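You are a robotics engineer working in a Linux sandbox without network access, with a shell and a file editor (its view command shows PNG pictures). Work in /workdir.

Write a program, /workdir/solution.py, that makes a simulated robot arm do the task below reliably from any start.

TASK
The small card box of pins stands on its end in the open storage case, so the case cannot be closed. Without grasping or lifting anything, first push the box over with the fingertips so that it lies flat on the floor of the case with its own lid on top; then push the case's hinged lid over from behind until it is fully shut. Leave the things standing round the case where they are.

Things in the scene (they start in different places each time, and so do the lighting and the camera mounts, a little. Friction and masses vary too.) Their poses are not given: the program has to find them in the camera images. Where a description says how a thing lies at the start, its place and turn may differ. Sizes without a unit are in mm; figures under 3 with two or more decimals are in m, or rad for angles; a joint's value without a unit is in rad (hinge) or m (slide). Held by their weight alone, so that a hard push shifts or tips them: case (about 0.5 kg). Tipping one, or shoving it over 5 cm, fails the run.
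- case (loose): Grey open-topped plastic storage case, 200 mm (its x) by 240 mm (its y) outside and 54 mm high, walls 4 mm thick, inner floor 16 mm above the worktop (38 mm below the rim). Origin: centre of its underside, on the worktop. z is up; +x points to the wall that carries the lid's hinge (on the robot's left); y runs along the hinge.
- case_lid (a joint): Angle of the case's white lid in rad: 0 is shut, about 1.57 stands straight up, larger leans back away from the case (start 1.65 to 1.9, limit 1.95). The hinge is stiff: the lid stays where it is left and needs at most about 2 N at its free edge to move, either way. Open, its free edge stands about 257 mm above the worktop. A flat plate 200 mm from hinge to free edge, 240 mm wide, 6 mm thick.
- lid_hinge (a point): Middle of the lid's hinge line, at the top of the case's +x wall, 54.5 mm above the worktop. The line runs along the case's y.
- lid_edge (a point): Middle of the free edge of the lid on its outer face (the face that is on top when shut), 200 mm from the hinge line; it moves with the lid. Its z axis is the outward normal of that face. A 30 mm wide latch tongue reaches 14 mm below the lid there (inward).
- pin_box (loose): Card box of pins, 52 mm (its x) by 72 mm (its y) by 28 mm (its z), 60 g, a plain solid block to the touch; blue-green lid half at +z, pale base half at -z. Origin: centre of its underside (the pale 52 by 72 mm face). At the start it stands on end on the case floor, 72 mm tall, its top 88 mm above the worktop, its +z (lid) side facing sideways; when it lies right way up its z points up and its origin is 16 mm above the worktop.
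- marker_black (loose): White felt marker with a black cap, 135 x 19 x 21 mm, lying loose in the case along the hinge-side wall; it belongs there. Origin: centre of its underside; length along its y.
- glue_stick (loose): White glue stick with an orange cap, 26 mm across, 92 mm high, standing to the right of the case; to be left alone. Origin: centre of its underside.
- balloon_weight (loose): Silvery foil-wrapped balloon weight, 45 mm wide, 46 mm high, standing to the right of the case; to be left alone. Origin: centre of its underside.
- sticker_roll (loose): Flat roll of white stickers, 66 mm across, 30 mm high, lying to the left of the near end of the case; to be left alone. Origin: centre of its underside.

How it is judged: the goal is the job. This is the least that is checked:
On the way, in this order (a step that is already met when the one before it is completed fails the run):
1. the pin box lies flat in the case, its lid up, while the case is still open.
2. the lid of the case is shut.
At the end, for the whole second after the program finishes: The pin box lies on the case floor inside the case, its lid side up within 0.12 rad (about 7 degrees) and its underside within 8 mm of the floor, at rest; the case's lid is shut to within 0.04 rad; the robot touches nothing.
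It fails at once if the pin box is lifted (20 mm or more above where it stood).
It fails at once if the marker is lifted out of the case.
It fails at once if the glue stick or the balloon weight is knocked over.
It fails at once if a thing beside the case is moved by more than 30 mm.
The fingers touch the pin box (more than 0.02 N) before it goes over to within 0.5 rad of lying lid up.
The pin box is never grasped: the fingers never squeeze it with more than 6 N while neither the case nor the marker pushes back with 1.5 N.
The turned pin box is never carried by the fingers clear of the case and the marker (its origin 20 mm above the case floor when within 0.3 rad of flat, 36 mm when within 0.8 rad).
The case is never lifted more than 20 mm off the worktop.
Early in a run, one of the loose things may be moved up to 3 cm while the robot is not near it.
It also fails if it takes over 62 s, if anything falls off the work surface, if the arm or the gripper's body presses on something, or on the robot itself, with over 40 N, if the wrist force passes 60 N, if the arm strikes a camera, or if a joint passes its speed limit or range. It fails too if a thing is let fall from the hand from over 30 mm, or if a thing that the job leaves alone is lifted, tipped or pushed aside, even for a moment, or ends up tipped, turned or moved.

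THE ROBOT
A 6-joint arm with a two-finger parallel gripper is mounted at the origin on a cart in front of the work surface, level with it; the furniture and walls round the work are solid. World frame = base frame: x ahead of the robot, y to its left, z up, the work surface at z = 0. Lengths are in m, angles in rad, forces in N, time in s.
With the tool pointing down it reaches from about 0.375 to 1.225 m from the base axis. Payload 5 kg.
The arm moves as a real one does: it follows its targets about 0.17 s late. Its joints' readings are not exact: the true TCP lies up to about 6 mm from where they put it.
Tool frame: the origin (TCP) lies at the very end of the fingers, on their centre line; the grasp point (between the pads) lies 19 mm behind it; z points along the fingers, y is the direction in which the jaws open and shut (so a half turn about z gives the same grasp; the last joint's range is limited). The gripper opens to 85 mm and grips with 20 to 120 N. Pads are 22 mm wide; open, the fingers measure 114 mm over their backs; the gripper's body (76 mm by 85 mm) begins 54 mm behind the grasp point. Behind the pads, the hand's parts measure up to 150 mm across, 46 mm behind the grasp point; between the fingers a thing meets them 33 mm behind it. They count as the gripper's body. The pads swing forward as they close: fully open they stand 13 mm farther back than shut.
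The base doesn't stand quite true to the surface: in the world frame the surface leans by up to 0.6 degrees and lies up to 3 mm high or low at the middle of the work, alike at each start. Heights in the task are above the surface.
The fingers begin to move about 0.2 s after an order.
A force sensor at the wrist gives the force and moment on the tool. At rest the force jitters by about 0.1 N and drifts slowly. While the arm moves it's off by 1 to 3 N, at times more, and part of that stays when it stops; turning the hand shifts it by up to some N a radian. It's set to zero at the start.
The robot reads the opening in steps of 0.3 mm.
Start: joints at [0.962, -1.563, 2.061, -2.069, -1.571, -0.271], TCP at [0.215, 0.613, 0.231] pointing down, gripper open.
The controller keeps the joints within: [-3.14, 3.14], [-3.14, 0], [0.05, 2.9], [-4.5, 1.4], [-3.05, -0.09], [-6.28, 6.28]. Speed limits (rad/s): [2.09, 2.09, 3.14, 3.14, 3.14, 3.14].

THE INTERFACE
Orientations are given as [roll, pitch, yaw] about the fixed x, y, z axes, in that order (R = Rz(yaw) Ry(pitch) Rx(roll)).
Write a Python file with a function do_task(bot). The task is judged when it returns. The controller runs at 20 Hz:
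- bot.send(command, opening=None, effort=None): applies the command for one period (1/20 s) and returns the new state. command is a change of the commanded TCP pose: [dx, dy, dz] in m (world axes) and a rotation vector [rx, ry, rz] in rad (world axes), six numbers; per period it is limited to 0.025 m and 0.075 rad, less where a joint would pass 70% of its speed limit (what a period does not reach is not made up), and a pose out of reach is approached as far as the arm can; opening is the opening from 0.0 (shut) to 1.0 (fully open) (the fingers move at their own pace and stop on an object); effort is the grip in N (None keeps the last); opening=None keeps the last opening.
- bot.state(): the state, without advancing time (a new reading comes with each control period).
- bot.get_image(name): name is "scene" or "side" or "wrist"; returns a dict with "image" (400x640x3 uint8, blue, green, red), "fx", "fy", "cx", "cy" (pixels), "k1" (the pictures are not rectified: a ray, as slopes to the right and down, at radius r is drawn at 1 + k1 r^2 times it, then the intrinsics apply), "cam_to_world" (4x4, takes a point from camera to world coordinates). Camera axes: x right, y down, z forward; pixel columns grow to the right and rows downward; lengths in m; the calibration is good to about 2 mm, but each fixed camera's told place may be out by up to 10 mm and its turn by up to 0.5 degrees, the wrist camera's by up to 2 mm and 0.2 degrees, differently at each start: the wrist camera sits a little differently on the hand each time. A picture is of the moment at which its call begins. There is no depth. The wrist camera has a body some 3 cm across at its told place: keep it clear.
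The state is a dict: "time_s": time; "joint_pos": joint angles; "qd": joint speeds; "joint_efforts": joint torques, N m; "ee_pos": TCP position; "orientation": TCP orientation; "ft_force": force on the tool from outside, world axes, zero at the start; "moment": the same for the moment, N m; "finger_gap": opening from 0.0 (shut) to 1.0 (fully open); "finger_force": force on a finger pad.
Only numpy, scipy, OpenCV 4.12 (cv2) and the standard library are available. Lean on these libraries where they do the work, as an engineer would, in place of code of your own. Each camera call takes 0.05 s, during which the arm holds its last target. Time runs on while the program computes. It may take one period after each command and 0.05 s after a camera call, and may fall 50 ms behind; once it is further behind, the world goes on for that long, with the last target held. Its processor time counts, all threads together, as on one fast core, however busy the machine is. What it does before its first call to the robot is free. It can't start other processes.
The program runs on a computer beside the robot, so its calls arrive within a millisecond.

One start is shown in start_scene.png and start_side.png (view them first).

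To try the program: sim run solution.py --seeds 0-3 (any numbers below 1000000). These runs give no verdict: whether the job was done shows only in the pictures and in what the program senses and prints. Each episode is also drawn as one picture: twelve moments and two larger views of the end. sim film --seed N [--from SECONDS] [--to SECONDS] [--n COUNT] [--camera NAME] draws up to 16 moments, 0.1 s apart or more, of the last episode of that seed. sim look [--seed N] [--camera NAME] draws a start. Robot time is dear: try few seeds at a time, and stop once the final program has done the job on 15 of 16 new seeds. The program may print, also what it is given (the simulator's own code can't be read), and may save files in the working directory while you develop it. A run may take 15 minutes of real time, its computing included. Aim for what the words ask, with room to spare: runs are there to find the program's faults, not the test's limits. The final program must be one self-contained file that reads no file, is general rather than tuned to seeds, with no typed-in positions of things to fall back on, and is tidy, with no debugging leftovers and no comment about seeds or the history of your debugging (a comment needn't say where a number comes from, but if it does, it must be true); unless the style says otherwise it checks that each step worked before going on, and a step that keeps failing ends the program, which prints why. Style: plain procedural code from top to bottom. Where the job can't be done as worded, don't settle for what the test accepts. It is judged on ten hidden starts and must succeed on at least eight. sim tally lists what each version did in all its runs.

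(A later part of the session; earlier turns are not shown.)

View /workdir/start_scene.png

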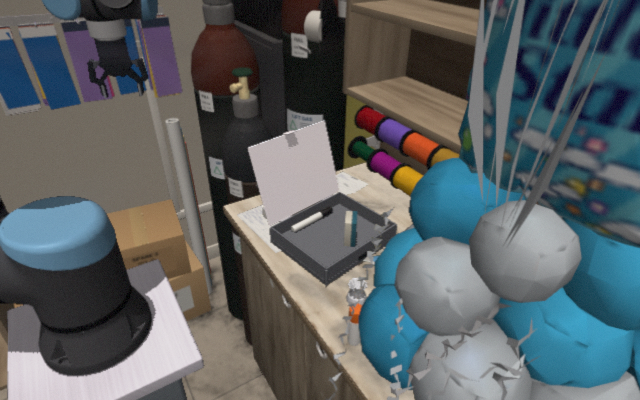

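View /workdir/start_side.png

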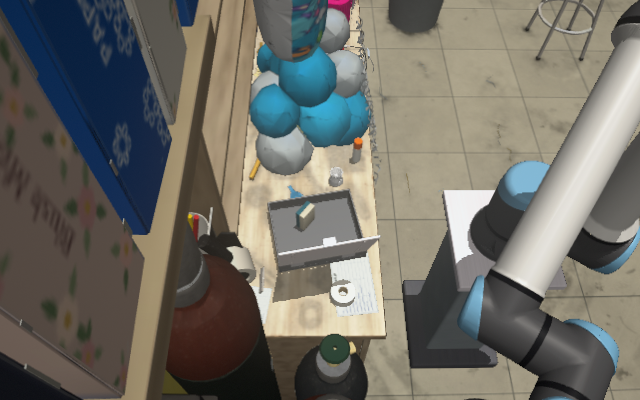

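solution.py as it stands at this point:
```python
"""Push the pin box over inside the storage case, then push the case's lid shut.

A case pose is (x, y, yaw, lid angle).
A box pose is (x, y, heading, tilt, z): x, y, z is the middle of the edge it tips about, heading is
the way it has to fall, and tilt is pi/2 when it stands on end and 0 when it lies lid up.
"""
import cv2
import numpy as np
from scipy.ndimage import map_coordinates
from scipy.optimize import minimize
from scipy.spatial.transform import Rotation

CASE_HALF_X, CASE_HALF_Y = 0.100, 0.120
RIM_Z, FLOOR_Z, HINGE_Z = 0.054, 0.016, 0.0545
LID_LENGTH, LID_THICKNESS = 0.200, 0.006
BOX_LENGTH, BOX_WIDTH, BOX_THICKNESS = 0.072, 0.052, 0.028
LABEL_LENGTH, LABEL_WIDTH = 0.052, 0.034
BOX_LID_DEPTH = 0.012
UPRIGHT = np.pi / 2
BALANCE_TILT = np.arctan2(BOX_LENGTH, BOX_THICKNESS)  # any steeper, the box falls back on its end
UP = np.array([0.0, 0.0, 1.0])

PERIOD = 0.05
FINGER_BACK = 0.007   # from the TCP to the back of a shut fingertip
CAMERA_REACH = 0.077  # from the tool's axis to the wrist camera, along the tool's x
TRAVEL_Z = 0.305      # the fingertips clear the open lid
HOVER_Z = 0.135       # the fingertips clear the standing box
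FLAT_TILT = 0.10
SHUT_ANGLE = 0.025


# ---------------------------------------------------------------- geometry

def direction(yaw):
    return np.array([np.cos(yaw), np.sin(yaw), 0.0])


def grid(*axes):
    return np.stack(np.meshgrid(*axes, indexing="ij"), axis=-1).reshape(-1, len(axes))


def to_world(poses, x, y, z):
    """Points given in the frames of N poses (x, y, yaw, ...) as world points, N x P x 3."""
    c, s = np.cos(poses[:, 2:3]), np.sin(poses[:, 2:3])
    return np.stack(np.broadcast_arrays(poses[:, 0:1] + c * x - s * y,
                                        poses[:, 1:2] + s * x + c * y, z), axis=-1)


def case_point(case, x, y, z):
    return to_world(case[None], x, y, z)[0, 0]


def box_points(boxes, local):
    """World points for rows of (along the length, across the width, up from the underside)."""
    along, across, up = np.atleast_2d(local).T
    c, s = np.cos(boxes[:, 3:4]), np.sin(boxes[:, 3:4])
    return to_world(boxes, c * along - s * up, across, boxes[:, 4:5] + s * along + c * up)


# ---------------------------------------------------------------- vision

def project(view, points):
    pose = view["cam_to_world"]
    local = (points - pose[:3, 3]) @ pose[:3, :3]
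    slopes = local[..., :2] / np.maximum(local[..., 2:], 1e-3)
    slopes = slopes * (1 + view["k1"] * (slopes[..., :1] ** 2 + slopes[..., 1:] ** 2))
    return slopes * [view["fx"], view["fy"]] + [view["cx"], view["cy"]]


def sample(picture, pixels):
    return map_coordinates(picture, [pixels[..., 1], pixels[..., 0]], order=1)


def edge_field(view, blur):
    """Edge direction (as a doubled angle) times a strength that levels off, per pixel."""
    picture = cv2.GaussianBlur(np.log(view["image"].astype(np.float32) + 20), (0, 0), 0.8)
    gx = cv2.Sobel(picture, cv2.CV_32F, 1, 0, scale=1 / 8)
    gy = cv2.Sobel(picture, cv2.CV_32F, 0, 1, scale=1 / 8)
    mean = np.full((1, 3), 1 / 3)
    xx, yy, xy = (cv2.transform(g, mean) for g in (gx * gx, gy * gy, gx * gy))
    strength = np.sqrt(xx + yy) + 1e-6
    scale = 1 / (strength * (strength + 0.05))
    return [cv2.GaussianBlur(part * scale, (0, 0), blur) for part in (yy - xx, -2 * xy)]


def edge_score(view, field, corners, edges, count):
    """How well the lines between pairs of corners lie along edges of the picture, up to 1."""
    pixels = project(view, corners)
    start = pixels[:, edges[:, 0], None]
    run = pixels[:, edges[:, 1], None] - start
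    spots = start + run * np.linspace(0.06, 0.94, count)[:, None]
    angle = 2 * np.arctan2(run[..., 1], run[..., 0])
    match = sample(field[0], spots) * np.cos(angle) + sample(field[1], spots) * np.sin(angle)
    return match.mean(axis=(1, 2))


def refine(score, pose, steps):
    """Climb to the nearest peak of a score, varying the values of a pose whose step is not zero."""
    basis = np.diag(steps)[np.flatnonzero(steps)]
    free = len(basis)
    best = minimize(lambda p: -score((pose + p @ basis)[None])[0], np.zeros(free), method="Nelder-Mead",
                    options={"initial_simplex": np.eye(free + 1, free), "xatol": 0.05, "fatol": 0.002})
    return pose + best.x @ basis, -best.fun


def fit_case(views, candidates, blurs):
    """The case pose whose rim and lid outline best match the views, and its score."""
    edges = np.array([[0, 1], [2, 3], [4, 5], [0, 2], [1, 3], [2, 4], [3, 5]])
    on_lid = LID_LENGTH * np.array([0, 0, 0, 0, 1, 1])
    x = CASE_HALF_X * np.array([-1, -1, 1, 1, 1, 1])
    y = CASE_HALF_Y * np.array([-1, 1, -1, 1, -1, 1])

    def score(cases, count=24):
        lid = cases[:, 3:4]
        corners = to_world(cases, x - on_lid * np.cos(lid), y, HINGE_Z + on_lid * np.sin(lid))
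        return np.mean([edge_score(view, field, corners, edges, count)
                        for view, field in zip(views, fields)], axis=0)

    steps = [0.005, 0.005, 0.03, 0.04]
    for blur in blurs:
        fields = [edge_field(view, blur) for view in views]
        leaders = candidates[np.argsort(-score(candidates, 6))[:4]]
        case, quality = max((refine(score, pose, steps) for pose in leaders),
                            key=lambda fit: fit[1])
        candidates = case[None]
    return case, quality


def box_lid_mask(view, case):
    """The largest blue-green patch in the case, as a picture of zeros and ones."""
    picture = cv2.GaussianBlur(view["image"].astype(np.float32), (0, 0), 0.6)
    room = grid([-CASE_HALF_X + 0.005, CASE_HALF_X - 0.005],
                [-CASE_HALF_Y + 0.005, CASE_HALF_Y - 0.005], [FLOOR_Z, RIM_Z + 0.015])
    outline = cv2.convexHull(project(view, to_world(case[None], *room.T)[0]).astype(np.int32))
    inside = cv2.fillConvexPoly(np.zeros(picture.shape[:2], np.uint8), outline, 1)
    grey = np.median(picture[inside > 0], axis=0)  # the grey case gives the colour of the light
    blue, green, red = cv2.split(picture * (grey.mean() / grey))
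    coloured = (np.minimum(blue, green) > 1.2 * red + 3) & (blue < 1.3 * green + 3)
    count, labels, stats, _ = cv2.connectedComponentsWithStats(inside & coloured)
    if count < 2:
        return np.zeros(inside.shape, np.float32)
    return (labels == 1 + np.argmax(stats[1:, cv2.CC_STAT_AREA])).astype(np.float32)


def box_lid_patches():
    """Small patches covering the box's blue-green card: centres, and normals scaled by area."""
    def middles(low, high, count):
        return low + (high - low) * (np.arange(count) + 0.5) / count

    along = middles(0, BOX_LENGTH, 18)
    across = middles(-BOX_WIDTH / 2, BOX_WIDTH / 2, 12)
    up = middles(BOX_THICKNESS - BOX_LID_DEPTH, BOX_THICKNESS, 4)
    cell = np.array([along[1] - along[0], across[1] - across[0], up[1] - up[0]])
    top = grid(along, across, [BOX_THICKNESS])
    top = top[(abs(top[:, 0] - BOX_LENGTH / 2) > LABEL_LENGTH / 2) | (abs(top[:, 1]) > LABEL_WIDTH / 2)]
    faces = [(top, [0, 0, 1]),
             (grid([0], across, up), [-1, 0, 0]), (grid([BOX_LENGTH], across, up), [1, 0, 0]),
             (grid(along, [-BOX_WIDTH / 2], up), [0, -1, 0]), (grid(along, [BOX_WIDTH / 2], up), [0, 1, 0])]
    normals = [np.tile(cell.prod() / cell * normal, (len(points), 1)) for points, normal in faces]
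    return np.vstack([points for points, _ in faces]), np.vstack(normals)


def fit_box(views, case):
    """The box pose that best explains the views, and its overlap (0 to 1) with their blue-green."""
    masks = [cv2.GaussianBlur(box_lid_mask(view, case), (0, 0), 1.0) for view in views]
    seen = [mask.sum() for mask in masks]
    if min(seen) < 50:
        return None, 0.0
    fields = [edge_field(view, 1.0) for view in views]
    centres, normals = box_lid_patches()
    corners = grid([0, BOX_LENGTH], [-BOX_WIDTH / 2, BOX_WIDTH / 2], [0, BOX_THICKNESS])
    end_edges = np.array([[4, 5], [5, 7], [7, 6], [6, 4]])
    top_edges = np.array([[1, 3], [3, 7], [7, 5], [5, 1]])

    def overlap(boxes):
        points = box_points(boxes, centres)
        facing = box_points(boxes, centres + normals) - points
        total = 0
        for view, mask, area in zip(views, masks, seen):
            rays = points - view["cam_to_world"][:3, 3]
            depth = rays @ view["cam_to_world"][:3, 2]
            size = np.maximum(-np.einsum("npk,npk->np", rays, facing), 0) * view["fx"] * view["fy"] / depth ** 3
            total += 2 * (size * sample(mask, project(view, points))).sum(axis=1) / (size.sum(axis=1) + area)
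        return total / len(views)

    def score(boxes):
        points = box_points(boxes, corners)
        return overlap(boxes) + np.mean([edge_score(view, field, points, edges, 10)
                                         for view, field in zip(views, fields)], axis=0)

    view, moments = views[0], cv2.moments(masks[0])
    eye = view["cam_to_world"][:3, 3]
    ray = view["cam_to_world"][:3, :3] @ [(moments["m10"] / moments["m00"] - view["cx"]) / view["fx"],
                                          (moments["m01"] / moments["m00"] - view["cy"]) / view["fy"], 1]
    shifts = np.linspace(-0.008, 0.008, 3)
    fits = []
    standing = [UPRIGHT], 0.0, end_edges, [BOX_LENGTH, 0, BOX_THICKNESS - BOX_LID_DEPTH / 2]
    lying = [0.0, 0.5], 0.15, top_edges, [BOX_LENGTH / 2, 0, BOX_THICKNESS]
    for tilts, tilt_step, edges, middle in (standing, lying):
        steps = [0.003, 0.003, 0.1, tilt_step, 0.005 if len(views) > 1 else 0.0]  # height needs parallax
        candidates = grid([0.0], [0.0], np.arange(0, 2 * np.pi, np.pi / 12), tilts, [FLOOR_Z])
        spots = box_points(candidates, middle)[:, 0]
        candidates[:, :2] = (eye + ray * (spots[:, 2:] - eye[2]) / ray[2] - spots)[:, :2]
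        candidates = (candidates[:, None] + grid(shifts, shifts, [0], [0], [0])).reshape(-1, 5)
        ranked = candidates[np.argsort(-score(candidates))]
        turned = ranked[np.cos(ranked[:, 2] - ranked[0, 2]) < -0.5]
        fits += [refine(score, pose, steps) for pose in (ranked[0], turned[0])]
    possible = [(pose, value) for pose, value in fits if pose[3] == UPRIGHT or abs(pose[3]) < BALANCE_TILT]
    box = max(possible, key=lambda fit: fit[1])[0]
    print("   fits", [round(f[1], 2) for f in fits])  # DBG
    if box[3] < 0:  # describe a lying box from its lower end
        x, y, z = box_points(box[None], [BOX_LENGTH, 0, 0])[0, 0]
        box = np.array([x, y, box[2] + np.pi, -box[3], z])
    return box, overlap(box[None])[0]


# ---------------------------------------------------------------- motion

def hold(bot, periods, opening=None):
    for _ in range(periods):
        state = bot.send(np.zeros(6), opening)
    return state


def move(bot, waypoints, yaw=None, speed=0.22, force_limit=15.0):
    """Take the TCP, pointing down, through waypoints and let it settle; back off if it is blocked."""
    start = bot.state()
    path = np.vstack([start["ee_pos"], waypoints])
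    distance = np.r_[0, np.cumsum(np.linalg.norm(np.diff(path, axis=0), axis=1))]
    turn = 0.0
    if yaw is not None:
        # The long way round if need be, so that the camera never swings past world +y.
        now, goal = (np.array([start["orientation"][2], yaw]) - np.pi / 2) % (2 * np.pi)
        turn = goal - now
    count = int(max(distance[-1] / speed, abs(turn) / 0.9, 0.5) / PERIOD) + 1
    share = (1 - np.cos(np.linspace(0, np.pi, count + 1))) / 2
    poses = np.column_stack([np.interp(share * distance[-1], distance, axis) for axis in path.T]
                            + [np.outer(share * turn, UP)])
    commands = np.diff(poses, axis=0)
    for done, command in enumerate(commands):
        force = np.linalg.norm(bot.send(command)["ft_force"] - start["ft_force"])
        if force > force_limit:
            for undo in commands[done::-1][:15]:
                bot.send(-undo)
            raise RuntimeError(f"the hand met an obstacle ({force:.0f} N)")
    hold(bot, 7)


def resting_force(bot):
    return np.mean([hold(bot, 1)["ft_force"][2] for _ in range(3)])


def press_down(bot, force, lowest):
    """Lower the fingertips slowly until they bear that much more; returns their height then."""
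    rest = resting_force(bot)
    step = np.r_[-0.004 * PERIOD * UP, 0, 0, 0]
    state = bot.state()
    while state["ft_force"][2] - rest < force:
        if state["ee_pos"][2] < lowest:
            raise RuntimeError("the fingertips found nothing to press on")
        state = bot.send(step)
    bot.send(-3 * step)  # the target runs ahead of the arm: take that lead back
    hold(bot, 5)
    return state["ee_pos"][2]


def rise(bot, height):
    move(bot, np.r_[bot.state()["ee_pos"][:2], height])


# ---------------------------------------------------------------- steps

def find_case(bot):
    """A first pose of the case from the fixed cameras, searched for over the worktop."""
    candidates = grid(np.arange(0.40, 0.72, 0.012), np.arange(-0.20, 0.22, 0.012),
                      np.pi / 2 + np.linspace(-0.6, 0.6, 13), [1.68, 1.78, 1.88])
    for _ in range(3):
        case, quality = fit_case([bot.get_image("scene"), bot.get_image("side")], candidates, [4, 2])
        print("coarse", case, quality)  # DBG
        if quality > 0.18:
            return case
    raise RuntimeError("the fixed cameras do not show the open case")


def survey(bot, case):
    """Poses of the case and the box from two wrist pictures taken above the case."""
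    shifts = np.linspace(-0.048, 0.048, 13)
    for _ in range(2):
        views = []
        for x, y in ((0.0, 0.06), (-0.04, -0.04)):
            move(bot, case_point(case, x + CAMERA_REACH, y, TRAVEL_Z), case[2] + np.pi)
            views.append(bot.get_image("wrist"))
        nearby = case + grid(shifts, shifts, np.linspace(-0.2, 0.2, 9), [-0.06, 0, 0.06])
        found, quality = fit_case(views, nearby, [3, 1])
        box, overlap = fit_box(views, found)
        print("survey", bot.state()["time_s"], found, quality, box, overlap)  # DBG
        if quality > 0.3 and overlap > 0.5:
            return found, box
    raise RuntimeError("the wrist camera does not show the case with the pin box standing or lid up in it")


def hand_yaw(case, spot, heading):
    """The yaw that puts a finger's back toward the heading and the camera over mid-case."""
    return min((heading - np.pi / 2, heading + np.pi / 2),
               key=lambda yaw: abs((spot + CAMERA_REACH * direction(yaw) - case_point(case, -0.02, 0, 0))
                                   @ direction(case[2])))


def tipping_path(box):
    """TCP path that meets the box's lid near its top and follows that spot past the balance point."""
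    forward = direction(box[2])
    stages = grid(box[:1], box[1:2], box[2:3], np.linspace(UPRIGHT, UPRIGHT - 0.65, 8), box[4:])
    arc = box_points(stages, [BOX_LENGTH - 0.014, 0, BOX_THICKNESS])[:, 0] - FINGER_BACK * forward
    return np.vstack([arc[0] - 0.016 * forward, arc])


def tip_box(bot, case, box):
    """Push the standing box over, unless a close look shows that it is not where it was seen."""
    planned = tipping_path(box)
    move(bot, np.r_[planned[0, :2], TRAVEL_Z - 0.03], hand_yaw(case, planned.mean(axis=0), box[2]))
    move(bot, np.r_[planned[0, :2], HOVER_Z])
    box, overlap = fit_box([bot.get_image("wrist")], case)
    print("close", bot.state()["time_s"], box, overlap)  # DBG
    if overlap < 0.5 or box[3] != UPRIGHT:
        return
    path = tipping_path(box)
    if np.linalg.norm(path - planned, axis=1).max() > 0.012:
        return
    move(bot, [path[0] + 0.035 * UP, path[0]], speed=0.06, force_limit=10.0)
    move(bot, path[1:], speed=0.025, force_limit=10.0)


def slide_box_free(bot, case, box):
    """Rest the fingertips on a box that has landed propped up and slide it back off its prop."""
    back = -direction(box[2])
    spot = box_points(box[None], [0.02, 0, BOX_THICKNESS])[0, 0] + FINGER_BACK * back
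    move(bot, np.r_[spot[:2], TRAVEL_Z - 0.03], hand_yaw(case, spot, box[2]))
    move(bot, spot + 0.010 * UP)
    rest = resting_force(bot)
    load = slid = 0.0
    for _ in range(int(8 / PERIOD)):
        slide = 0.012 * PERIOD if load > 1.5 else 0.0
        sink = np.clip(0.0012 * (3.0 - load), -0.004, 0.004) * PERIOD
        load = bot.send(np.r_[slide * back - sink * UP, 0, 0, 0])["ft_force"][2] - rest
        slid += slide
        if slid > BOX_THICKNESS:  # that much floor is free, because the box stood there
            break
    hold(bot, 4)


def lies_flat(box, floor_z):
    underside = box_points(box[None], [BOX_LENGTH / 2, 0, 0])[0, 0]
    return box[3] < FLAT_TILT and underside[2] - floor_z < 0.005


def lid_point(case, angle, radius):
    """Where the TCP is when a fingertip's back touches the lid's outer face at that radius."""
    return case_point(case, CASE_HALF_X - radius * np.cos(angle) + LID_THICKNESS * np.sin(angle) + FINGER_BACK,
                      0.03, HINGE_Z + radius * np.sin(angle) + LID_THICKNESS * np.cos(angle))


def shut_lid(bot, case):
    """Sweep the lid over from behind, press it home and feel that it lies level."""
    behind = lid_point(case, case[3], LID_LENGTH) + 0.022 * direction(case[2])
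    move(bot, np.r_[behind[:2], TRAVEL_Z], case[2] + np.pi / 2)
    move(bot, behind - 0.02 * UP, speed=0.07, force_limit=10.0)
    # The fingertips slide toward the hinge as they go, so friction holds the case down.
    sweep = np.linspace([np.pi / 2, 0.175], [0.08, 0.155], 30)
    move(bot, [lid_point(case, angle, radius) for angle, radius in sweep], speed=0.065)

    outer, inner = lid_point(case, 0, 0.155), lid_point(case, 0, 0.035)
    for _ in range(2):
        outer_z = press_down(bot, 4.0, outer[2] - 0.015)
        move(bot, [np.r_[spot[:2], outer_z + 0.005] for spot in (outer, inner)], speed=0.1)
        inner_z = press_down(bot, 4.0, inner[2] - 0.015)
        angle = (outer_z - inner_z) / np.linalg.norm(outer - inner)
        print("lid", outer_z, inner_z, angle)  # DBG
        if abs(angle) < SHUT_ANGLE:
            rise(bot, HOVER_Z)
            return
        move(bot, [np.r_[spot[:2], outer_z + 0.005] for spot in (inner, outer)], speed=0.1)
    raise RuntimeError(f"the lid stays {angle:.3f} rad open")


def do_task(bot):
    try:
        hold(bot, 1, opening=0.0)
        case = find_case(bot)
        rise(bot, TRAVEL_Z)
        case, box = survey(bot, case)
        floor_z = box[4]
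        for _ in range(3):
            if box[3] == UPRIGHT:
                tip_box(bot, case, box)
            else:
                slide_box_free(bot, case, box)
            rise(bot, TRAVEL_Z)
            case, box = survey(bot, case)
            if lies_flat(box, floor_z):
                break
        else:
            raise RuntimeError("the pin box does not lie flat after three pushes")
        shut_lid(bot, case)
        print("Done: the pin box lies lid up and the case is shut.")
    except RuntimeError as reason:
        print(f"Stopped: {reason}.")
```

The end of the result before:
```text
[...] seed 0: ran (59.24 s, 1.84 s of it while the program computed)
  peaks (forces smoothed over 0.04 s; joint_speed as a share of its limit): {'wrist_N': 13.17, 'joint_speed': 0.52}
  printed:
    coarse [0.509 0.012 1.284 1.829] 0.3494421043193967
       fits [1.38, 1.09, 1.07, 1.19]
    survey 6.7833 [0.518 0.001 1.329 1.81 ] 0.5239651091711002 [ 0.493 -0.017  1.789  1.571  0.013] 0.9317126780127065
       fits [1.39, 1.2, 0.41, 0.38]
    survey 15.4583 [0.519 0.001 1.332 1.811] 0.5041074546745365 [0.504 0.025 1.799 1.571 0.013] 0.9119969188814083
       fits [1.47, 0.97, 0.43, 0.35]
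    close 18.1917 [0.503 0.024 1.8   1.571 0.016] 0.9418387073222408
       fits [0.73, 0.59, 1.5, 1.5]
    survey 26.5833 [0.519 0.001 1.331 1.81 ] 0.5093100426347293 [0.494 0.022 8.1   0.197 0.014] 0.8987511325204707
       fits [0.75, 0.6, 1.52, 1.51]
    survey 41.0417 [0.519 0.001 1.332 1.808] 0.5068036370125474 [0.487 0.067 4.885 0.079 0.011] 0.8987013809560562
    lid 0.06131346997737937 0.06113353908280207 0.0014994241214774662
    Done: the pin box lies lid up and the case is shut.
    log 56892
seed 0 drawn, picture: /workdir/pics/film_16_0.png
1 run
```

```bash
cd /workdir; python3 - <<'E'
import pickle,cv2,numpy as np
W=[v for t,n,v in pickle.load(open('d/r_56892.pkl','rb'))[1] if n=='wrist']
cv2.imwrite('d/m.png',cv2.resize(np.vstack([np.hstack([W[i]['image'][15:195,175:375],W[i+1]['image'][50:230,245:445]]) for i in (5,7)]),None,fx=2.5,fy=2.5))
E
sed -i '/# DBG/d; s/^FLAT_TILT = 0.10/FLAT_TILT = 0.12/' solution.py; cat solution.py
```

View /workdir/d/m.png

```text
"""Push the pin box over inside the storage case, then push the case's lid shut.

A case pose is (x, y, yaw, lid angle).
A box pose is (x, y, heading, tilt, z): x, y, z is the middle of the edge it tips about, heading is
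the way it has to fall, and tilt is pi/2 when it stands on end and 0 when it lies lid up.
"""
import cv2
import numpy as np
from scipy.ndimage import map_coordinates
from scipy.optimize import minimize
from scipy.spatial.transform import Rotation

CASE_HALF_X, CASE_HALF_Y = 0.100, 0.120
RIM_Z, FLOOR_Z, HINGE_Z = 0.054, 0.016, 0.0545
LID_LENGTH, LID_THICKNESS = 0.200, 0.006
BOX_LENGTH, BOX_WIDTH, BOX_THICKNESS = 0.072, 0.052, 0.028
LABEL_LENGTH, LABEL_WIDTH = 0.052, 0.034
BOX_LID_DEPTH = 0.012
UPRIGHT = np.pi / 2
BALANCE_TILT = np.arctan2(BOX_LENGTH, BOX_THICKNESS)  # any steeper, the box falls back on its end
UP = np.array([0.0, 0.0, 1.0])

PERIOD = 0.05
FINGER_BACK = 0.007   # from the TCP to the back of a shut fingertip
CAMERA_REACH = 0.077  # from the tool's axis to the wrist camera, along the tool's x
TRAVEL_Z = 0.305      # the fingertips clear the open lid
HOVER_Z = 0.135       # the fingertips clear the standing box
FLAT_TILT = 0.12
SHUT_ANGLE = 0.025


# ---------------------------------------------------------------- geometry

def direction(yaw):
    return np.array([np.cos(yaw), np.sin(yaw), 0.0])


def grid(*axes):
    return np.stack(np.meshgrid(*axes, indexing="ij"), axis=-1).reshape(-1, len(axes))


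def to_world(poses, x, y, z):
    """Points given in the frames of N poses (x, y, yaw, ...) as world points, N x P x 3."""
    c, s = np.cos(poses[:, 2:3]), np.sin(poses[:, 2:3])
    return np.stack(np.broadcast_arrays(poses[:, 0:1] + c * x - s * y,
                                        poses[:, 1:2] + s * x + c * y, z), axis=-1)


def case_point(case, x, y, z):
    return to_world(case[None], x, y, z)[0, 0]


def box_points(boxes, local):
    """World points for rows of (along the length, across the width, up from the underside)."""
    along, across, up = np.atleast_2d(local).T
    c, s = np.cos(boxes[:, 3:4]), np.sin(boxes[:, 3:4])
    return to_world(boxes, c * along - s * up, across, boxes[:, 4:5] + s * along + c * up)


# ---------------------------------------------------------------- vision

def project(view, points):
    pose = view["cam_to_world"]
    local = (points - pose[:3, 3]) @ pose[:3, :3]
    slopes = local[..., :2] / np.maximum(local[..., 2:], 1e-3)
    slopes = slopes * (1 + view["k1"] * (slopes[..., :1] ** 2 + slopes[..., 1:] ** 2))
    return slopes * [view["fx"], view["fy"]] + [view["cx"], view["cy"]]


def sample(picture, pixels):
    return map_coordinates(picture, [pixels[..., 1], pixels[..., 0]], order=1)


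def edge_field(view, blur):
    """Edge direction (as a doubled angle) times a strength that levels off, per pixel."""
    picture = cv2.GaussianBlur(np.log(view["image"].astype(np.float32) + 20), (0, 0), 0.8)
    gx = cv2.Sobel(picture, cv2.CV_32F, 1, 0, scale=1 / 8)
    gy = cv2.Sobel(picture, cv2.CV_32F, 0, 1, scale=1 / 8)
    mean = np.full((1, 3), 1 / 3)
    xx, yy, xy = (cv2.transform(g, mean) for g in (gx * gx, gy * gy, gx * gy))
    strength = np.sqrt(xx + yy) + 1e-6
    scale = 1 / (strength * (strength + 0.05))
    return [cv2.GaussianBlur(part * scale, (0, 0), blur) for part in (yy - xx, -2 * xy)]


def edge_score(view, field, corners, edges, count):
    """How well the lines between pairs of corners lie along edges of the picture, up to 1."""
    pixels = project(view, corners)
    start = pixels[:, edges[:, 0], None]
    run = pixels[:, edges[:, 1], None] - start
    spots = start + run * np.linspace(0.06, 0.94, count)[:, None]
    angle = 2 * np.arctan2(run[..., 1], run[..., 0])
    match = sample(field[0], spots) * np.cos(angle) + sample(field[1], spots) * np.sin(angle)
    return match.mean(axis=(1, 2))


def refine(score, pose, steps):
    """Climb to the nearest peak of a score, varying the values of a pose whose step is not zero."""
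    basis = np.diag(steps)[np.flatnonzero(steps)]
    free = len(basis)
    best = minimize(lambda p: -score((pose + p @ basis)[None])[0], np.zeros(free), method="Nelder-Mead",
                    options={"initial_simplex": np.eye(free + 1, free), "xatol": 0.05, "fatol": 0.002})
    return pose + best.x @ basis, -best.fun


def fit_case(views, candidates, blurs):
    """The case pose whose rim and lid outline best match the views, and its score."""
    edges = np.array([[0, 1], [2, 3], [4, 5], [0, 2], [1, 3], [2, 4], [3, 5]])
    on_lid = LID_LENGTH * np.array([0, 0, 0, 0, 1, 1])
    x = CASE_HALF_X * np.array([-1, -1, 1, 1, 1, 1])
    y = CASE_HALF_Y * np.array([-1, 1, -1, 1, -1, 1])

    def score(cases, count=24):
        lid = cases[:, 3:4]
        corners = to_world(cases, x - on_lid * np.cos(lid), y, HINGE_Z + on_lid * np.sin(lid))
        return np.mean([edge_score(view, field, corners, edges, count)
                        for view, field in zip(views, fields)], axis=0)

    steps = [0.005, 0.005, 0.03, 0.04]
    for blur in blurs:
        fields = [edge_field(view, blur) for view in views]
        leaders = candidates[np.argsort(-score(candidates, 6))[:4]]
        case, quality = max((refine(score, pose, steps) for pose in leaders),
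                            key=lambda fit: fit[1])
        candidates = case[None]
    return case, quality


def box_lid_mask(view, case):
    """The largest blue-green patch in the case, as a picture of zeros and ones."""
    picture = cv2.GaussianBlur(view["image"].astype(np.float32), (0, 0), 0.6)
    room = grid([-CASE_HALF_X + 0.005, CASE_HALF_X - 0.005],
                [-CASE_HALF_Y + 0.005, CASE_HALF_Y - 0.005], [FLOOR_Z, RIM_Z + 0.015])
    outline = cv2.convexHull(project(view, to_world(case[None], *room.T)[0]).astype(np.int32))
    inside = cv2.fillConvexPoly(np.zeros(picture.shape[:2], np.uint8), outline, 1)
    grey = np.median(picture[inside > 0], axis=0)  # the grey case gives the colour of the light
    blue, green, red = cv2.split(picture * (grey.mean() / grey))
    coloured = (np.minimum(blue, green) > 1.2 * red + 3) & (blue < 1.3 * green + 3)
    count, labels, stats, _ = cv2.connectedComponentsWithStats(inside & coloured)
    if count < 2:
        return np.zeros(inside.shape, np.float32)
    return (labels == 1 + np.argmax(stats[1:, cv2.CC_STAT_AREA])).astype(np.float32)


def box_lid_patches():
    """Small patches covering the box's blue-green card: centres, and normals scaled by area."""
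    def middles(low, high, count):
        return low + (high - low) * (np.arange(count) + 0.5) / count

    along = middles(0, BOX_LENGTH, 18)
    across = middles(-BOX_WIDTH / 2, BOX_WIDTH / 2, 12)
    up = middles(BOX_THICKNESS - BOX_LID_DEPTH, BOX_THICKNESS, 4)
    cell = np.array([along[1] - along[0], across[1] - across[0], up[1] - up[0]])
    top = grid(along, across, [BOX_THICKNESS])
    top = top[(abs(top[:, 0] - BOX_LENGTH / 2) > LABEL_LENGTH / 2) | (abs(top[:, 1]) > LABEL_WIDTH / 2)]
    faces = [(top, [0, 0, 1]),
             (grid([0], across, up), [-1, 0, 0]), (grid([BOX_LENGTH], across, up), [1, 0, 0]),
             (grid(along, [-BOX_WIDTH / 2], up), [0, -1, 0]), (grid(along, [BOX_WIDTH / 2], up), [0, 1, 0])]
    normals = [np.tile(cell.prod() / cell * normal, (len(points), 1)) for points, normal in faces]
    return np.vstack([points for points, _ in faces]), np.vstack(normals)


def fit_box(views, case):
    """The box pose that best explains the views, and its overlap (0 to 1) with their blue-green."""
    masks = [cv2.GaussianBlur(box_lid_mask(view, case), (0, 0), 1.0) for view in views]
    seen = [mask.sum() for mask in masks]
    if min(seen) < 50:
        return None, 0.0
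    fields = [edge_field(view, 1.0) for view in views]
    centres, normals = box_lid_patches()
    corners = grid([0, BOX_LENGTH], [-BOX_WIDTH / 2, BOX_WIDTH / 2], [0, BOX_THICKNESS])
    end_edges = np.array([[4, 5], [5, 7], [7, 6], [6, 4]])
    top_edges = np.array([[1, 3], [3, 7], [7, 5], [5, 1]])

    def overlap(boxes):
        points = box_points(boxes, centres)
        facing = box_points(boxes, centres + normals) - points
        total = 0
        for view, mask, area in zip(views, masks, seen):
            rays = points - view["cam_to_world"][:3, 3]
            depth = rays @ view["cam_to_world"][:3, 2]
            size = np.maximum(-np.einsum("npk,npk->np", rays, facing), 0) * view["fx"] * view["fy"] / depth ** 3
            total += 2 * (size * sample(mask, project(view, points))).sum(axis=1) / (size.sum(axis=1) + area)
        return total / len(views)

    def score(boxes):
        points = box_points(boxes, corners)
        return overlap(boxes) + np.mean([edge_score(view, field, points, edges, 10)
                                         for view, field in zip(views, fields)], axis=0)

    view, moments = views[0], cv2.moments(masks[0])
    eye = view["cam_to_world"][:3, 3]
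    ray = view["cam_to_world"][:3, :3] @ [(moments["m10"] / moments["m00"] - view["cx"]) / view["fx"],
                                          (moments["m01"] / moments["m00"] - view["cy"]) / view["fy"], 1]
    shifts = np.linspace(-0.008, 0.008, 3)
    fits = []
    standing = [UPRIGHT], 0.0, end_edges, [BOX_LENGTH, 0, BOX_THICKNESS - BOX_LID_DEPTH / 2]
    lying = [0.0, 0.5], 0.15, top_edges, [BOX_LENGTH / 2, 0, BOX_THICKNESS]
    for tilts, tilt_step, edges, middle in (standing, lying):
        steps = [0.003, 0.003, 0.1, tilt_step, 0.005 if len(views) > 1 else 0.0]  # height needs parallax
        candidates = grid([0.0], [0.0], np.arange(0, 2 * np.pi, np.pi / 12), tilts, [FLOOR_Z])
        spots = box_points(candidates, middle)[:, 0]
        candidates[:, :2] = (eye + ray * (spots[:, 2:] - eye[2]) / ray[2] - spots)[:, :2]
        candidates = (candidates[:, None] + grid(shifts, shifts, [0], [0], [0])).reshape(-1, 5)
        ranked = candidates[np.argsort(-score(candidates))]
        turned = ranked[np.cos(ranked[:, 2] - ranked[0, 2]) < -0.5]
        fits += [refine(score, pose, steps) for pose in (ranked[0], turned[0])]
    possible = [(pose, value) for pose, value in fits if pose[3] == UPRIGHT or abs(pose[3]) < BALANCE_TILT]
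    box = max(possible, key=lambda fit: fit[1])[0]
    if box[3] < 0:  # describe a lying box from its lower end
        x, y, z = box_points(box[None], [BOX_LENGTH, 0, 0])[0, 0]
        box = np.array([x, y, box[2] + np.pi, -box[3], z])
    return box, overlap(box[None])[0]


# ---------------------------------------------------------------- motion

def hold(bot, periods, opening=None):
    for _ in range(periods):
        state = bot.send(np.zeros(6), opening)
    return state


def move(bot, waypoints, yaw=None, speed=0.22, force_limit=15.0):
    """Take the TCP, pointing down, through waypoints and let it settle; back off if it is blocked."""
    start = bot.state()
    path = np.vstack([start["ee_pos"], waypoints])
    distance = np.r_[0, np.cumsum(np.linalg.norm(np.diff(path, axis=0), axis=1))]
    turn = 0.0
    if yaw is not None:
        # The long way round if need be, so that the camera never swings past world +y.
        now, goal = (np.array([start["orientation"][2], yaw]) - np.pi / 2) % (2 * np.pi)
        turn = goal - now
    count = int(max(distance[-1] / speed, abs(turn) / 0.9, 0.5) / PERIOD) + 1
    share = (1 - np.cos(np.linspace(0, np.pi, count + 1))) / 2
    poses = np.column_stack([np.interp(share * distance[-1], distance, axis) for axis in path.T]
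                            + [np.outer(share * turn, UP)])
    commands = np.diff(poses, axis=0)
    for done, command in enumerate(commands):
        force = np.linalg.norm(bot.send(command)["ft_force"] - start["ft_force"])
        if force > force_limit:
            for undo in commands[done::-1][:15]:
                bot.send(-undo)
            raise RuntimeError(f"the hand met an obstacle ({force:.0f} N)")
    hold(bot, 7)


def resting_force(bot):
    return np.mean([hold(bot, 1)["ft_force"][2] for _ in range(3)])


def press_down(bot, force, lowest):
    """Lower the fingertips slowly until they bear that much more; returns their height then."""
    rest = resting_force(bot)
    step = np.r_[-0.004 * PERIOD * UP, 0, 0, 0]
    state = bot.state()
    while state["ft_force"][2] - rest < force:
        if state["ee_pos"][2] < lowest:
            raise RuntimeError("the fingertips found nothing to press on")
        state = bot.send(step)
    bot.send(-3 * step)  # the target runs ahead of the arm: take that lead back
    hold(bot, 5)
    return state["ee_pos"][2]


def rise(bot, height):
    move(bot, np.r_[bot.state()["ee_pos"][:2], height])


# ---------------------------------------------------------------- steps

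def find_case(bot):
    """A first pose of the case from the fixed cameras, searched for over the worktop."""
    candidates = grid(np.arange(0.40, 0.72, 0.012), np.arange(-0.20, 0.22, 0.012),
                      np.pi / 2 + np.linspace(-0.6, 0.6, 13), [1.68, 1.78, 1.88])
    for _ in range(3):
        case, quality = fit_case([bot.get_image("scene"), bot.get_image("side")], candidates, [4, 2])
        if quality > 0.18:
            return case
    raise RuntimeError("the fixed cameras do not show the open case")


def survey(bot, case):
    """Poses of the case and the box from two wrist pictures taken above the case."""
    shifts = np.linspace(-0.048, 0.048, 13)
    for _ in range(2):
        views = []
        for x, y in ((0.0, 0.06), (-0.04, -0.04)):
            move(bot, case_point(case, x + CAMERA_REACH, y, TRAVEL_Z), case[2] + np.pi)
            views.append(bot.get_image("wrist"))
        nearby = case + grid(shifts, shifts, np.linspace(-0.2, 0.2, 9), [-0.06, 0, 0.06])
        found, quality = fit_case(views, nearby, [3, 1])
        box, overlap = fit_box(views, found)
        if quality > 0.3 and overlap > 0.5:
            return found, box
    raise RuntimeError("the wrist camera does not show the case with the pin box standing or lid up in it")


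def hand_yaw(case, spot, heading):
    """The yaw that puts a finger's back toward the heading and the camera over mid-case."""
    return min((heading - np.pi / 2, heading + np.pi / 2),
               key=lambda yaw: abs((spot + CAMERA_REACH * direction(yaw) - case_point(case, -0.02, 0, 0))
                                   @ direction(case[2])))


def tipping_path(box):
    """TCP path that meets the box's lid near its top and follows that spot past the balance point."""
    forward = direction(box[2])
    stages = grid(box[:1], box[1:2], box[2:3], np.linspace(UPRIGHT, UPRIGHT - 0.65, 8), box[4:])
    arc = box_points(stages, [BOX_LENGTH - 0.014, 0, BOX_THICKNESS])[:, 0] - FINGER_BACK * forward
    return np.vstack([arc[0] - 0.016 * forward, arc])


def tip_box(bot, case, box):
    """Push the standing box over, unless a close look shows that it is not where it was seen."""
    planned = tipping_path(box)
    move(bot, np.r_[planned[0, :2], TRAVEL_Z - 0.03], hand_yaw(case, planned.mean(axis=0), box[2]))
    move(bot, np.r_[planned[0, :2], HOVER_Z])
    box, overlap = fit_box([bot.get_image("wrist")], case)
    if overlap < 0.5 or box[3] != UPRIGHT:
        return
    path = tipping_path(box)
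    if np.linalg.norm(path - planned, axis=1).max() > 0.012:
        return
    move(bot, [path[0] + 0.035 * UP, path[0]], speed=0.06, force_limit=10.0)
    move(bot, path[1:], speed=0.025, force_limit=10.0)


def slide_box_free(bot, case, box):
    """Rest the fingertips on a box that has landed propped up and slide it back off its prop."""
    back = -direction(box[2])
    spot = box_points(box[None], [0.02, 0, BOX_THICKNESS])[0, 0] + FINGER_BACK * back
    move(bot, np.r_[spot[:2], TRAVEL_Z - 0.03], hand_yaw(case, spot, box[2]))
    move(bot, spot + 0.010 * UP)
    rest = resting_force(bot)
    load = slid = 0.0
    for _ in range(int(8 / PERIOD)):
        slide = 0.012 * PERIOD if load > 1.5 else 0.0
        sink = np.clip(0.0012 * (3.0 - load), -0.004, 0.004) * PERIOD
        load = bot.send(np.r_[slide * back - sink * UP, 0, 0, 0])["ft_force"][2] - rest
        slid += slide
        if slid > BOX_THICKNESS:  # that much floor is free, because the box stood there
            break
    hold(bot, 4)


def lies_flat(box, floor_z):
    underside = box_points(box[None], [BOX_LENGTH / 2, 0, 0])[0, 0]
    return box[3] < FLAT_TILT and underside[2] - floor_z < 0.005


def lid_point(case, angle, radius):
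    """Where the TCP is when a fingertip's back touches the lid's outer face at that radius."""
    return case_point(case, CASE_HALF_X - radius * np.cos(angle) + LID_THICKNESS * np.sin(angle) + FINGER_BACK,
                      0.03, HINGE_Z + radius * np.sin(angle) + LID_THICKNESS * np.cos(angle))


def shut_lid(bot, case):
    """Sweep the lid over from behind, press it home and feel that it lies level."""
    behind = lid_point(case, case[3], LID_LENGTH) + 0.022 * direction(case[2])
    move(bot, np.r_[behind[:2], TRAVEL_Z], case[2] + np.pi / 2)
    move(bot, behind - 0.02 * UP, speed=0.07, force_limit=10.0)
    # The fingertips slide toward the hinge as they go, so friction holds the case down.
    sweep = np.linspace([np.pi / 2, 0.175], [0.08, 0.155], 30)
    move(bot, [lid_point(case, angle, radius) for angle, radius in sweep], speed=0.065)

    outer, inner = lid_point(case, 0, 0.155), lid_point(case, 0, 0.035)
    for _ in range(2):
        outer_z = press_down(bot, 4.0, outer[2] - 0.015)
        move(bot, [np.r_[spot[:2], outer_z + 0.005] for spot in (outer, inner)], speed=0.1)
        inner_z = press_down(bot, 4.0, inner[2] - 0.015)
        angle = (outer_z - inner_z) / np.linalg.norm(outer - inner)
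        if abs(angle) < SHUT_ANGLE:
            rise(bot, HOVER_Z)
            return
        move(bot, [np.r_[spot[:2], outer_z + 0.005] for spot in (inner, outer)], speed=0.1)
    raise RuntimeError(f"the lid stays {angle:.3f} rad open")


def do_task(bot):
    try:
        hold(bot, 1, opening=0.0)
        case = find_case(bot)
        rise(bot, TRAVEL_Z)
        case, box = survey(bot, case)
        floor_z = box[4]
        for _ in range(3):
            if box[3] == UPRIGHT:
                tip_box(bot, case, box)
            else:
                slide_box_free(bot, case, box)
            rise(bot, TRAVEL_Z)
            case, box = survey(bot, case)
            if lies_flat(box, floor_z):
                break
        else:
            raise RuntimeError("the pin box does not lie flat after three pushes")
        shut_lid(bot, case)
        print("Done: the pin box lies lid up and the case is shut.")
    except RuntimeError as reason:
        print(f"Stopped: {reason}.")
```

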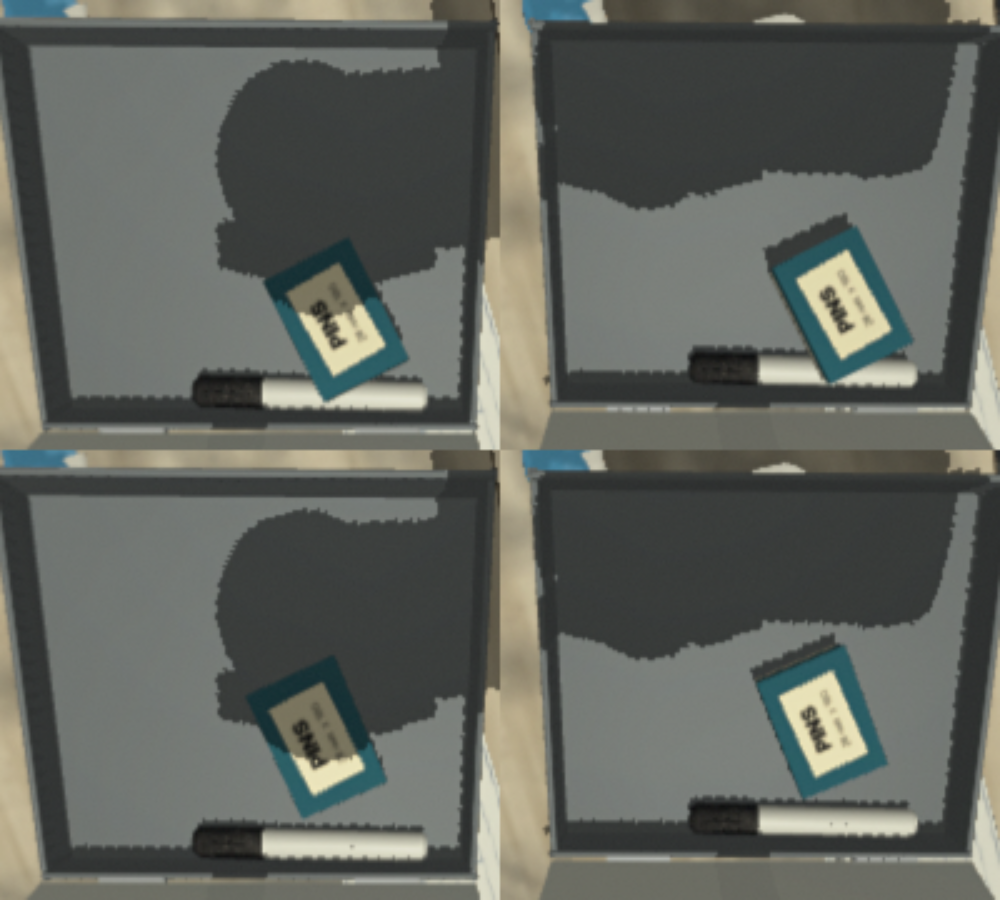

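```bash
cd /workdir; python3 - <<'E'
s=open('solution.py').read()
def R(a,b):
    global s
    assert a in s,a
    s=s.replace(a,b)
R("from scipy.spatial.transform import Rotation\n","")
R('import cv2\n','from functools import partial\n\nimport cv2\n')
R("    def score(boxes):\n","    def match(edges, boxes):\n")
R("        ranked = candidates","        score = partial(match, edges)\n        ranked = candidates")
R("    view, moments = views[0]","    # Candidates are placed along the ray through the middle of the blue-green patch.\n    view, moments = views[0]")
R("    def score(cases, count=24):","    def match(fields, cases, count=24):")
R("        fields = [edge_field(view, blur) for view in views]\n","        score = partial(match, [edge_field(view, blur) for view in views])\n")
R("for pose in leaders),\n                            key=","for pose in leaders), key=")
R(".max() > 0.012",".max() > 0.015")
R("SHUT_ANGLE = 0.025\n","SHUT_ANGLE = 0.025\nMIN_OVERLAP = 0.5     # a box fit that explains less of the blue-green is not trusted\n")
R("overlap > 0.5","overlap > MIN_OVERLAP");R("overlap < 0.5","overlap < MIN_OVERLAP")
R("            rise(bot, HOVER_Z)\n            return\n","            rise(bot, HOVER_Z)\n            return angle\n")
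R('feel that it lies level."""','feel that it lies level; returns its angle."""')
R('''        shut_lid(bot, case)
        print("Done: the pin box lies lid up and the case is shut.")''','''        print(f"The pin box lies lid up (tilt {box[3]:.2f} rad).")
        angle = shut_lid(bot, case)
        print(f"The case is shut (lid angle {angle:.3f} rad).")''')
R("after three pushes","after three tries")
open('solution.py','w').write(s)
E
sim run solution.py --seeds 100-103
```

```text
seed 100: ran (38.7 s, 1.0 s of it while the program computed)
  peaks (forces smoothed over 0.04 s; joint_speed as a share of its limit): {'wrist_N': 10.99, 'joint_speed': 0.51}
  printed:
    The pin box lies lid up (tilt 0.06 rad).
    The case is shut (lid angle 0.002 rad).
seed 101: ran (37.13 s, 0.98 s of it while the program computed)
  peaks (forces smoothed over 0.04 s; joint_speed as a share of its limit): {'wrist_N': 12.29, 'joint_speed': 0.51}
  printed:
    The pin box lies lid up (tilt 0.00 rad).
    The case is shut (lid angle 0.000 rad).
seed 102: ran (36.86 s, 1.01 s of it while the program computed)
  peaks (forces smoothed over 0.04 s; joint_speed as a share of its limit): {'wrist_N': 10.01, 'joint_speed': 0.52}
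  printed:
    The pin box lies lid up (tilt 0.04 rad).
    The case is shut (lid angle 0.001 rad).
seed 103: ran (36.33 s, 0.88 s of it while the program computed)
  peaks (forces smoothed over 0.04 s; joint_speed as a share of its limit): {'wrist_N': 10.9, 'joint_speed': 0.49}
  printed:
    The pin box lies lid up (tilt 0.00 rad).
    The case is shut (lid angle -0.001 rad).
seed 100 drawn, picture: /workdir/pics/film_20_100.png
seed 101 drawn, picture: /workdir/pics/film_20_101.png
seed 102 drawn, picture: /workdir/pics/film_20_102.png
seed 103 drawn, picture: /workdir/pics/film_20_103.png
4 run
```

```bash
cd /workdir; sim film --seed 100 --camera side --from 20 --to 31 --n 12 | tee d/o.txt; cp $(grep -o '/workdir/pics/[^ ]*png' d/o.txt | tail -1) d/f.png
cat > mont.py <<'E'
import sys,glob,cv2,numpy as np
rows=[]
for s in sys.argv[2:]:
    im=cv2.imread(f'pics/film_{sys.argv[1]}_{s}.png')
    T=[im[225*(k//4):,300*(k%4):][60:195,95:215] for k in (0,2,6,11)]
    rows.append(np.hstack([cv2.resize(t,(300,338),interpolation=cv2.INTER_CUBIC) for t in T+[im[820:1060,790:1003]]]))
cv2.imwrite('d/m.png',np.vstack(rows))
E
python3 mont.py 20 100 101 102 103
```

View /workdir/d/m.png

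View /workdir/d/f.png

```text
picture: /workdir/pics/part_0_100.png
```

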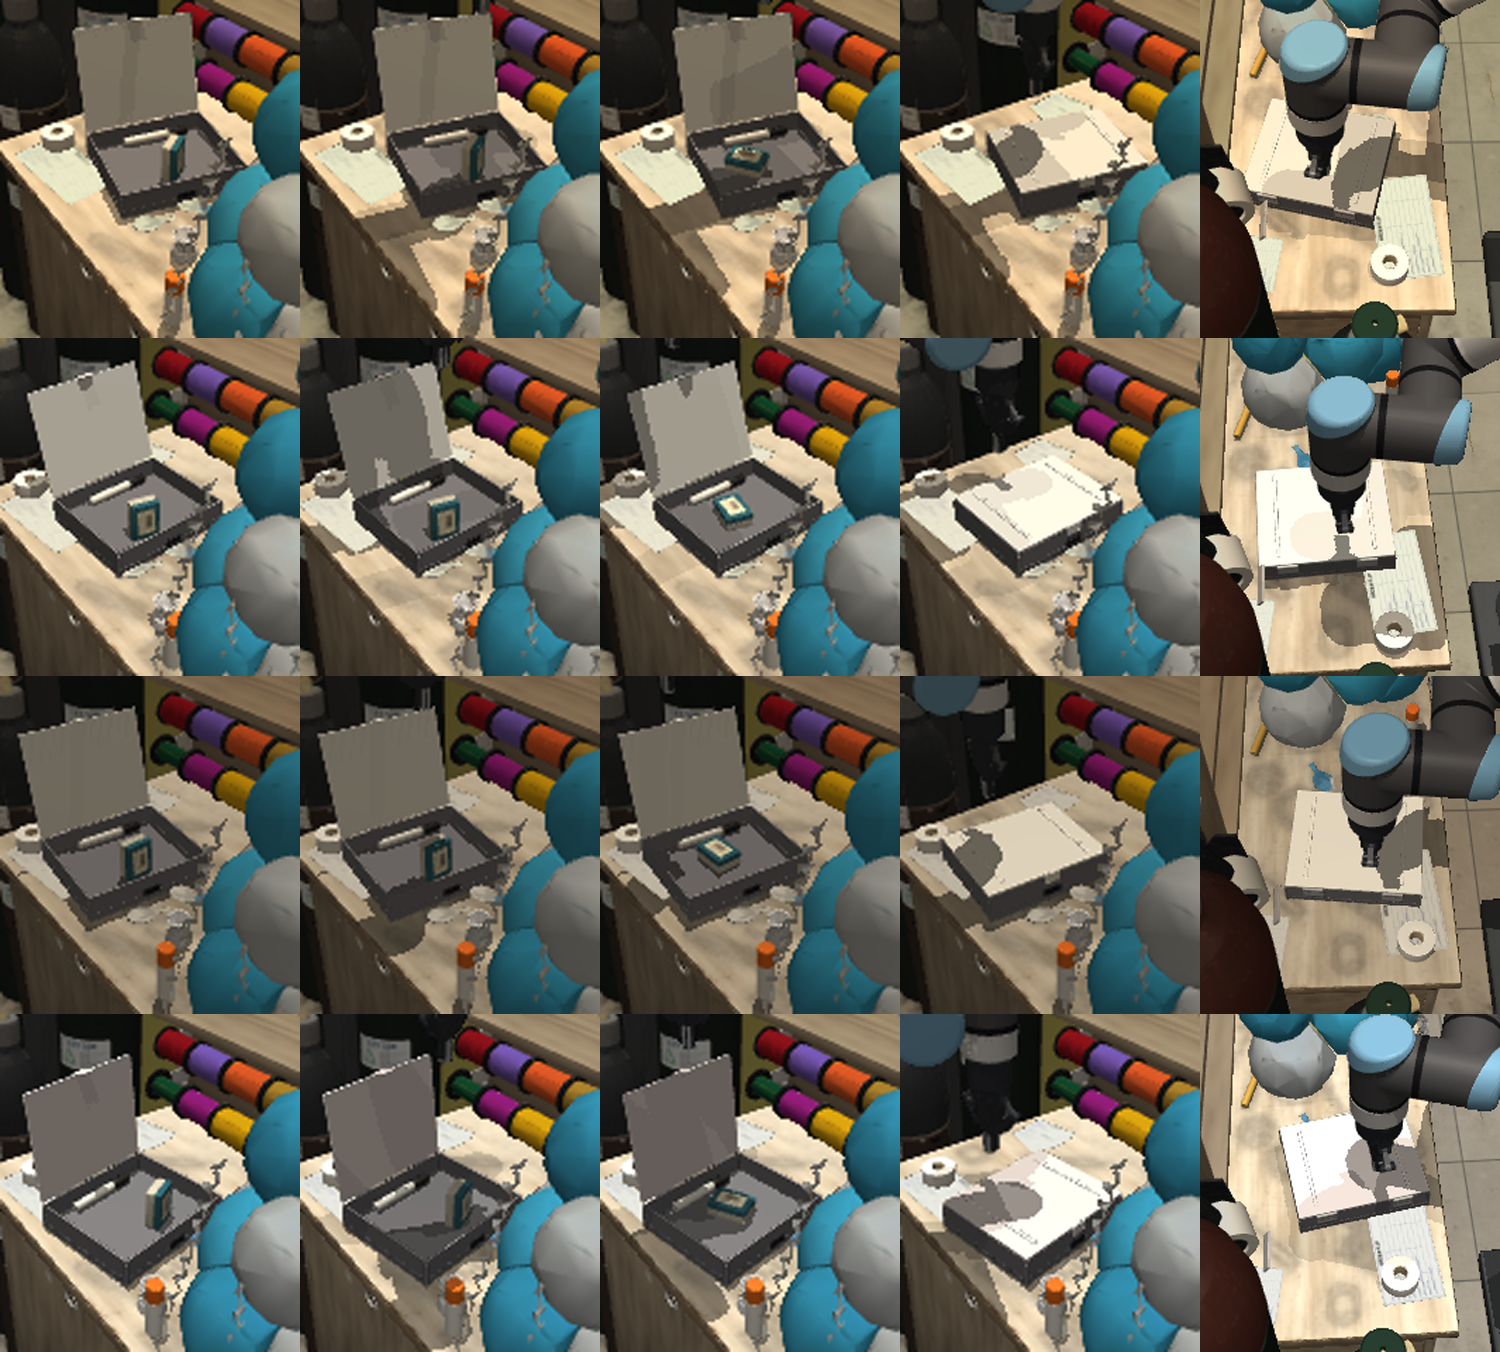

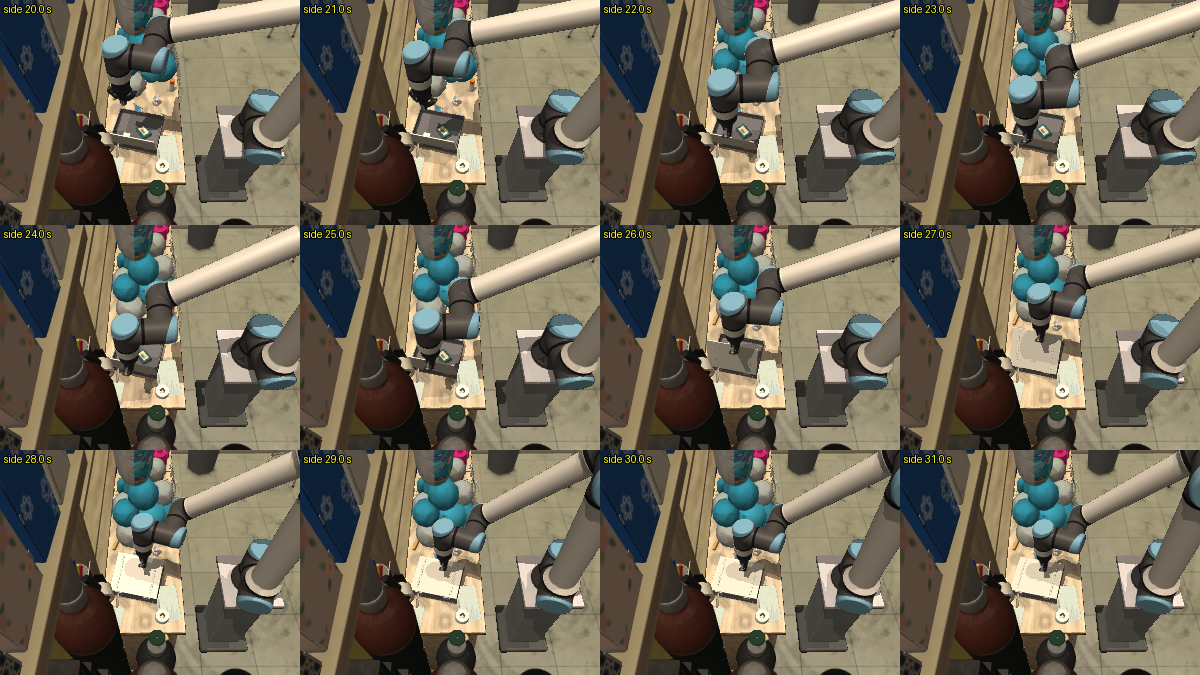

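```bash
cd /workdir; python3 - <<'E'
s=open('solution.py').read()
def R(a,b):
    global s
    assert a in s,a
    s=s.replace(a,b)
R("FLAT_TILT =","LID_PUSH_MAX_X = 0.56  # behind the lid, the wrist keeps clear of the gas cylinder and its tape roll\nFLAT_TILT =")
R('''    return case_point(case, CASE_HALF_X - radius''','''    edge = case_point(case, CASE_HALF_X - LID_LENGTH * np.cos(case[3]), 0, 0)
    off_centre = np.clip(edge[0] - LID_PUSH_MAX_X, 0, 0.08)
    return case_point(case, CASE_HALF_X - radius''')
R("0.03, HINGE_Z + radius","off_centre, HINGE_Z + radius")
open('solution.py','w').write(s)
E
sim run solution.py --seeds 100; sim run solution.py --seeds 200-204
```

```text
seed 100: ran (38.65 s, 1.0 s of it while the program computed)
  peaks (forces smoothed over 0.04 s; joint_speed as a share of its limit): {'wrist_N': 11.23, 'joint_speed': 0.52}
  printed:
    The pin box lies lid up (tilt 0.06 rad).
    The case is shut (lid angle 0.002 rad).
seed 100 drawn, picture: /workdir/pics/film_21_100.png
1 run
seed 200: ran (36.96 s, 0.91 s of it while the program computed)
  peaks (forces smoothed over 0.04 s; joint_speed as a share of its limit): {'wrist_N': 12.84, 'joint_speed': 0.51}
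  printed:
    The pin box lies lid up (tilt 0.06 rad).
    The case is shut (lid angle 0.001 rad).
seed 201: ran (36.3 s, 1.05 s of it while the program computed)
  peaks (forces smoothed over 0.04 s; joint_speed as a share of its limit): {'wrist_N': 11.66, 'joint_speed': 0.5}
  printed:
    The pin box lies lid up (tilt 0.01 rad).
    The case is shut (lid angle 0.000 rad).
seed 202: ran (37.23 s, 0.93 s of it while the program computed)
  peaks (forces smoothed over 0.04 s; joint_speed as a share of its limit): {'wrist_N': 10.94, 'joint_speed': 0.49}
  printed:
    The pin box lies lid up (tilt 0.00 rad).
    The case is shut (lid angle -0.000 rad).
seed 203: ran (36.39 s, 0.89 s of it while the program computed)
  peaks (forces smoothed over 0.04 s; joint_speed as a share of its limit): {'wrist_N': 9.97, 'joint_speed': 0.5}
  printed:
    The pin box lies lid up (tilt 0.04 rad).
    The case is shut (lid angle 0.001 rad).
seed 204: ran (37.38 s, 0.93 s of it while the program computed)
  peaks (forces smoothed over 0.04 s; joint_speed as a share of its limit): {'wrist_N': 11.23, 'joint_speed': 0.51}
  printed:
    The pin box lies lid up (tilt 0.04 rad).
    The case is shut (lid angle 0.001 rad).
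seed 200 drawn, picture: /workdir/pics/film_26_200.png
seed 201 drawn, picture: /workdir/pics/film_26_201.png
seed 202 drawn, picture: /workdir/pics/film_26_202.png
seed 203 drawn, picture: /workdir/pics/film_26_203.png
seed 204 drawn, picture: /workdir/pics/film_26_204.png
5 run
```

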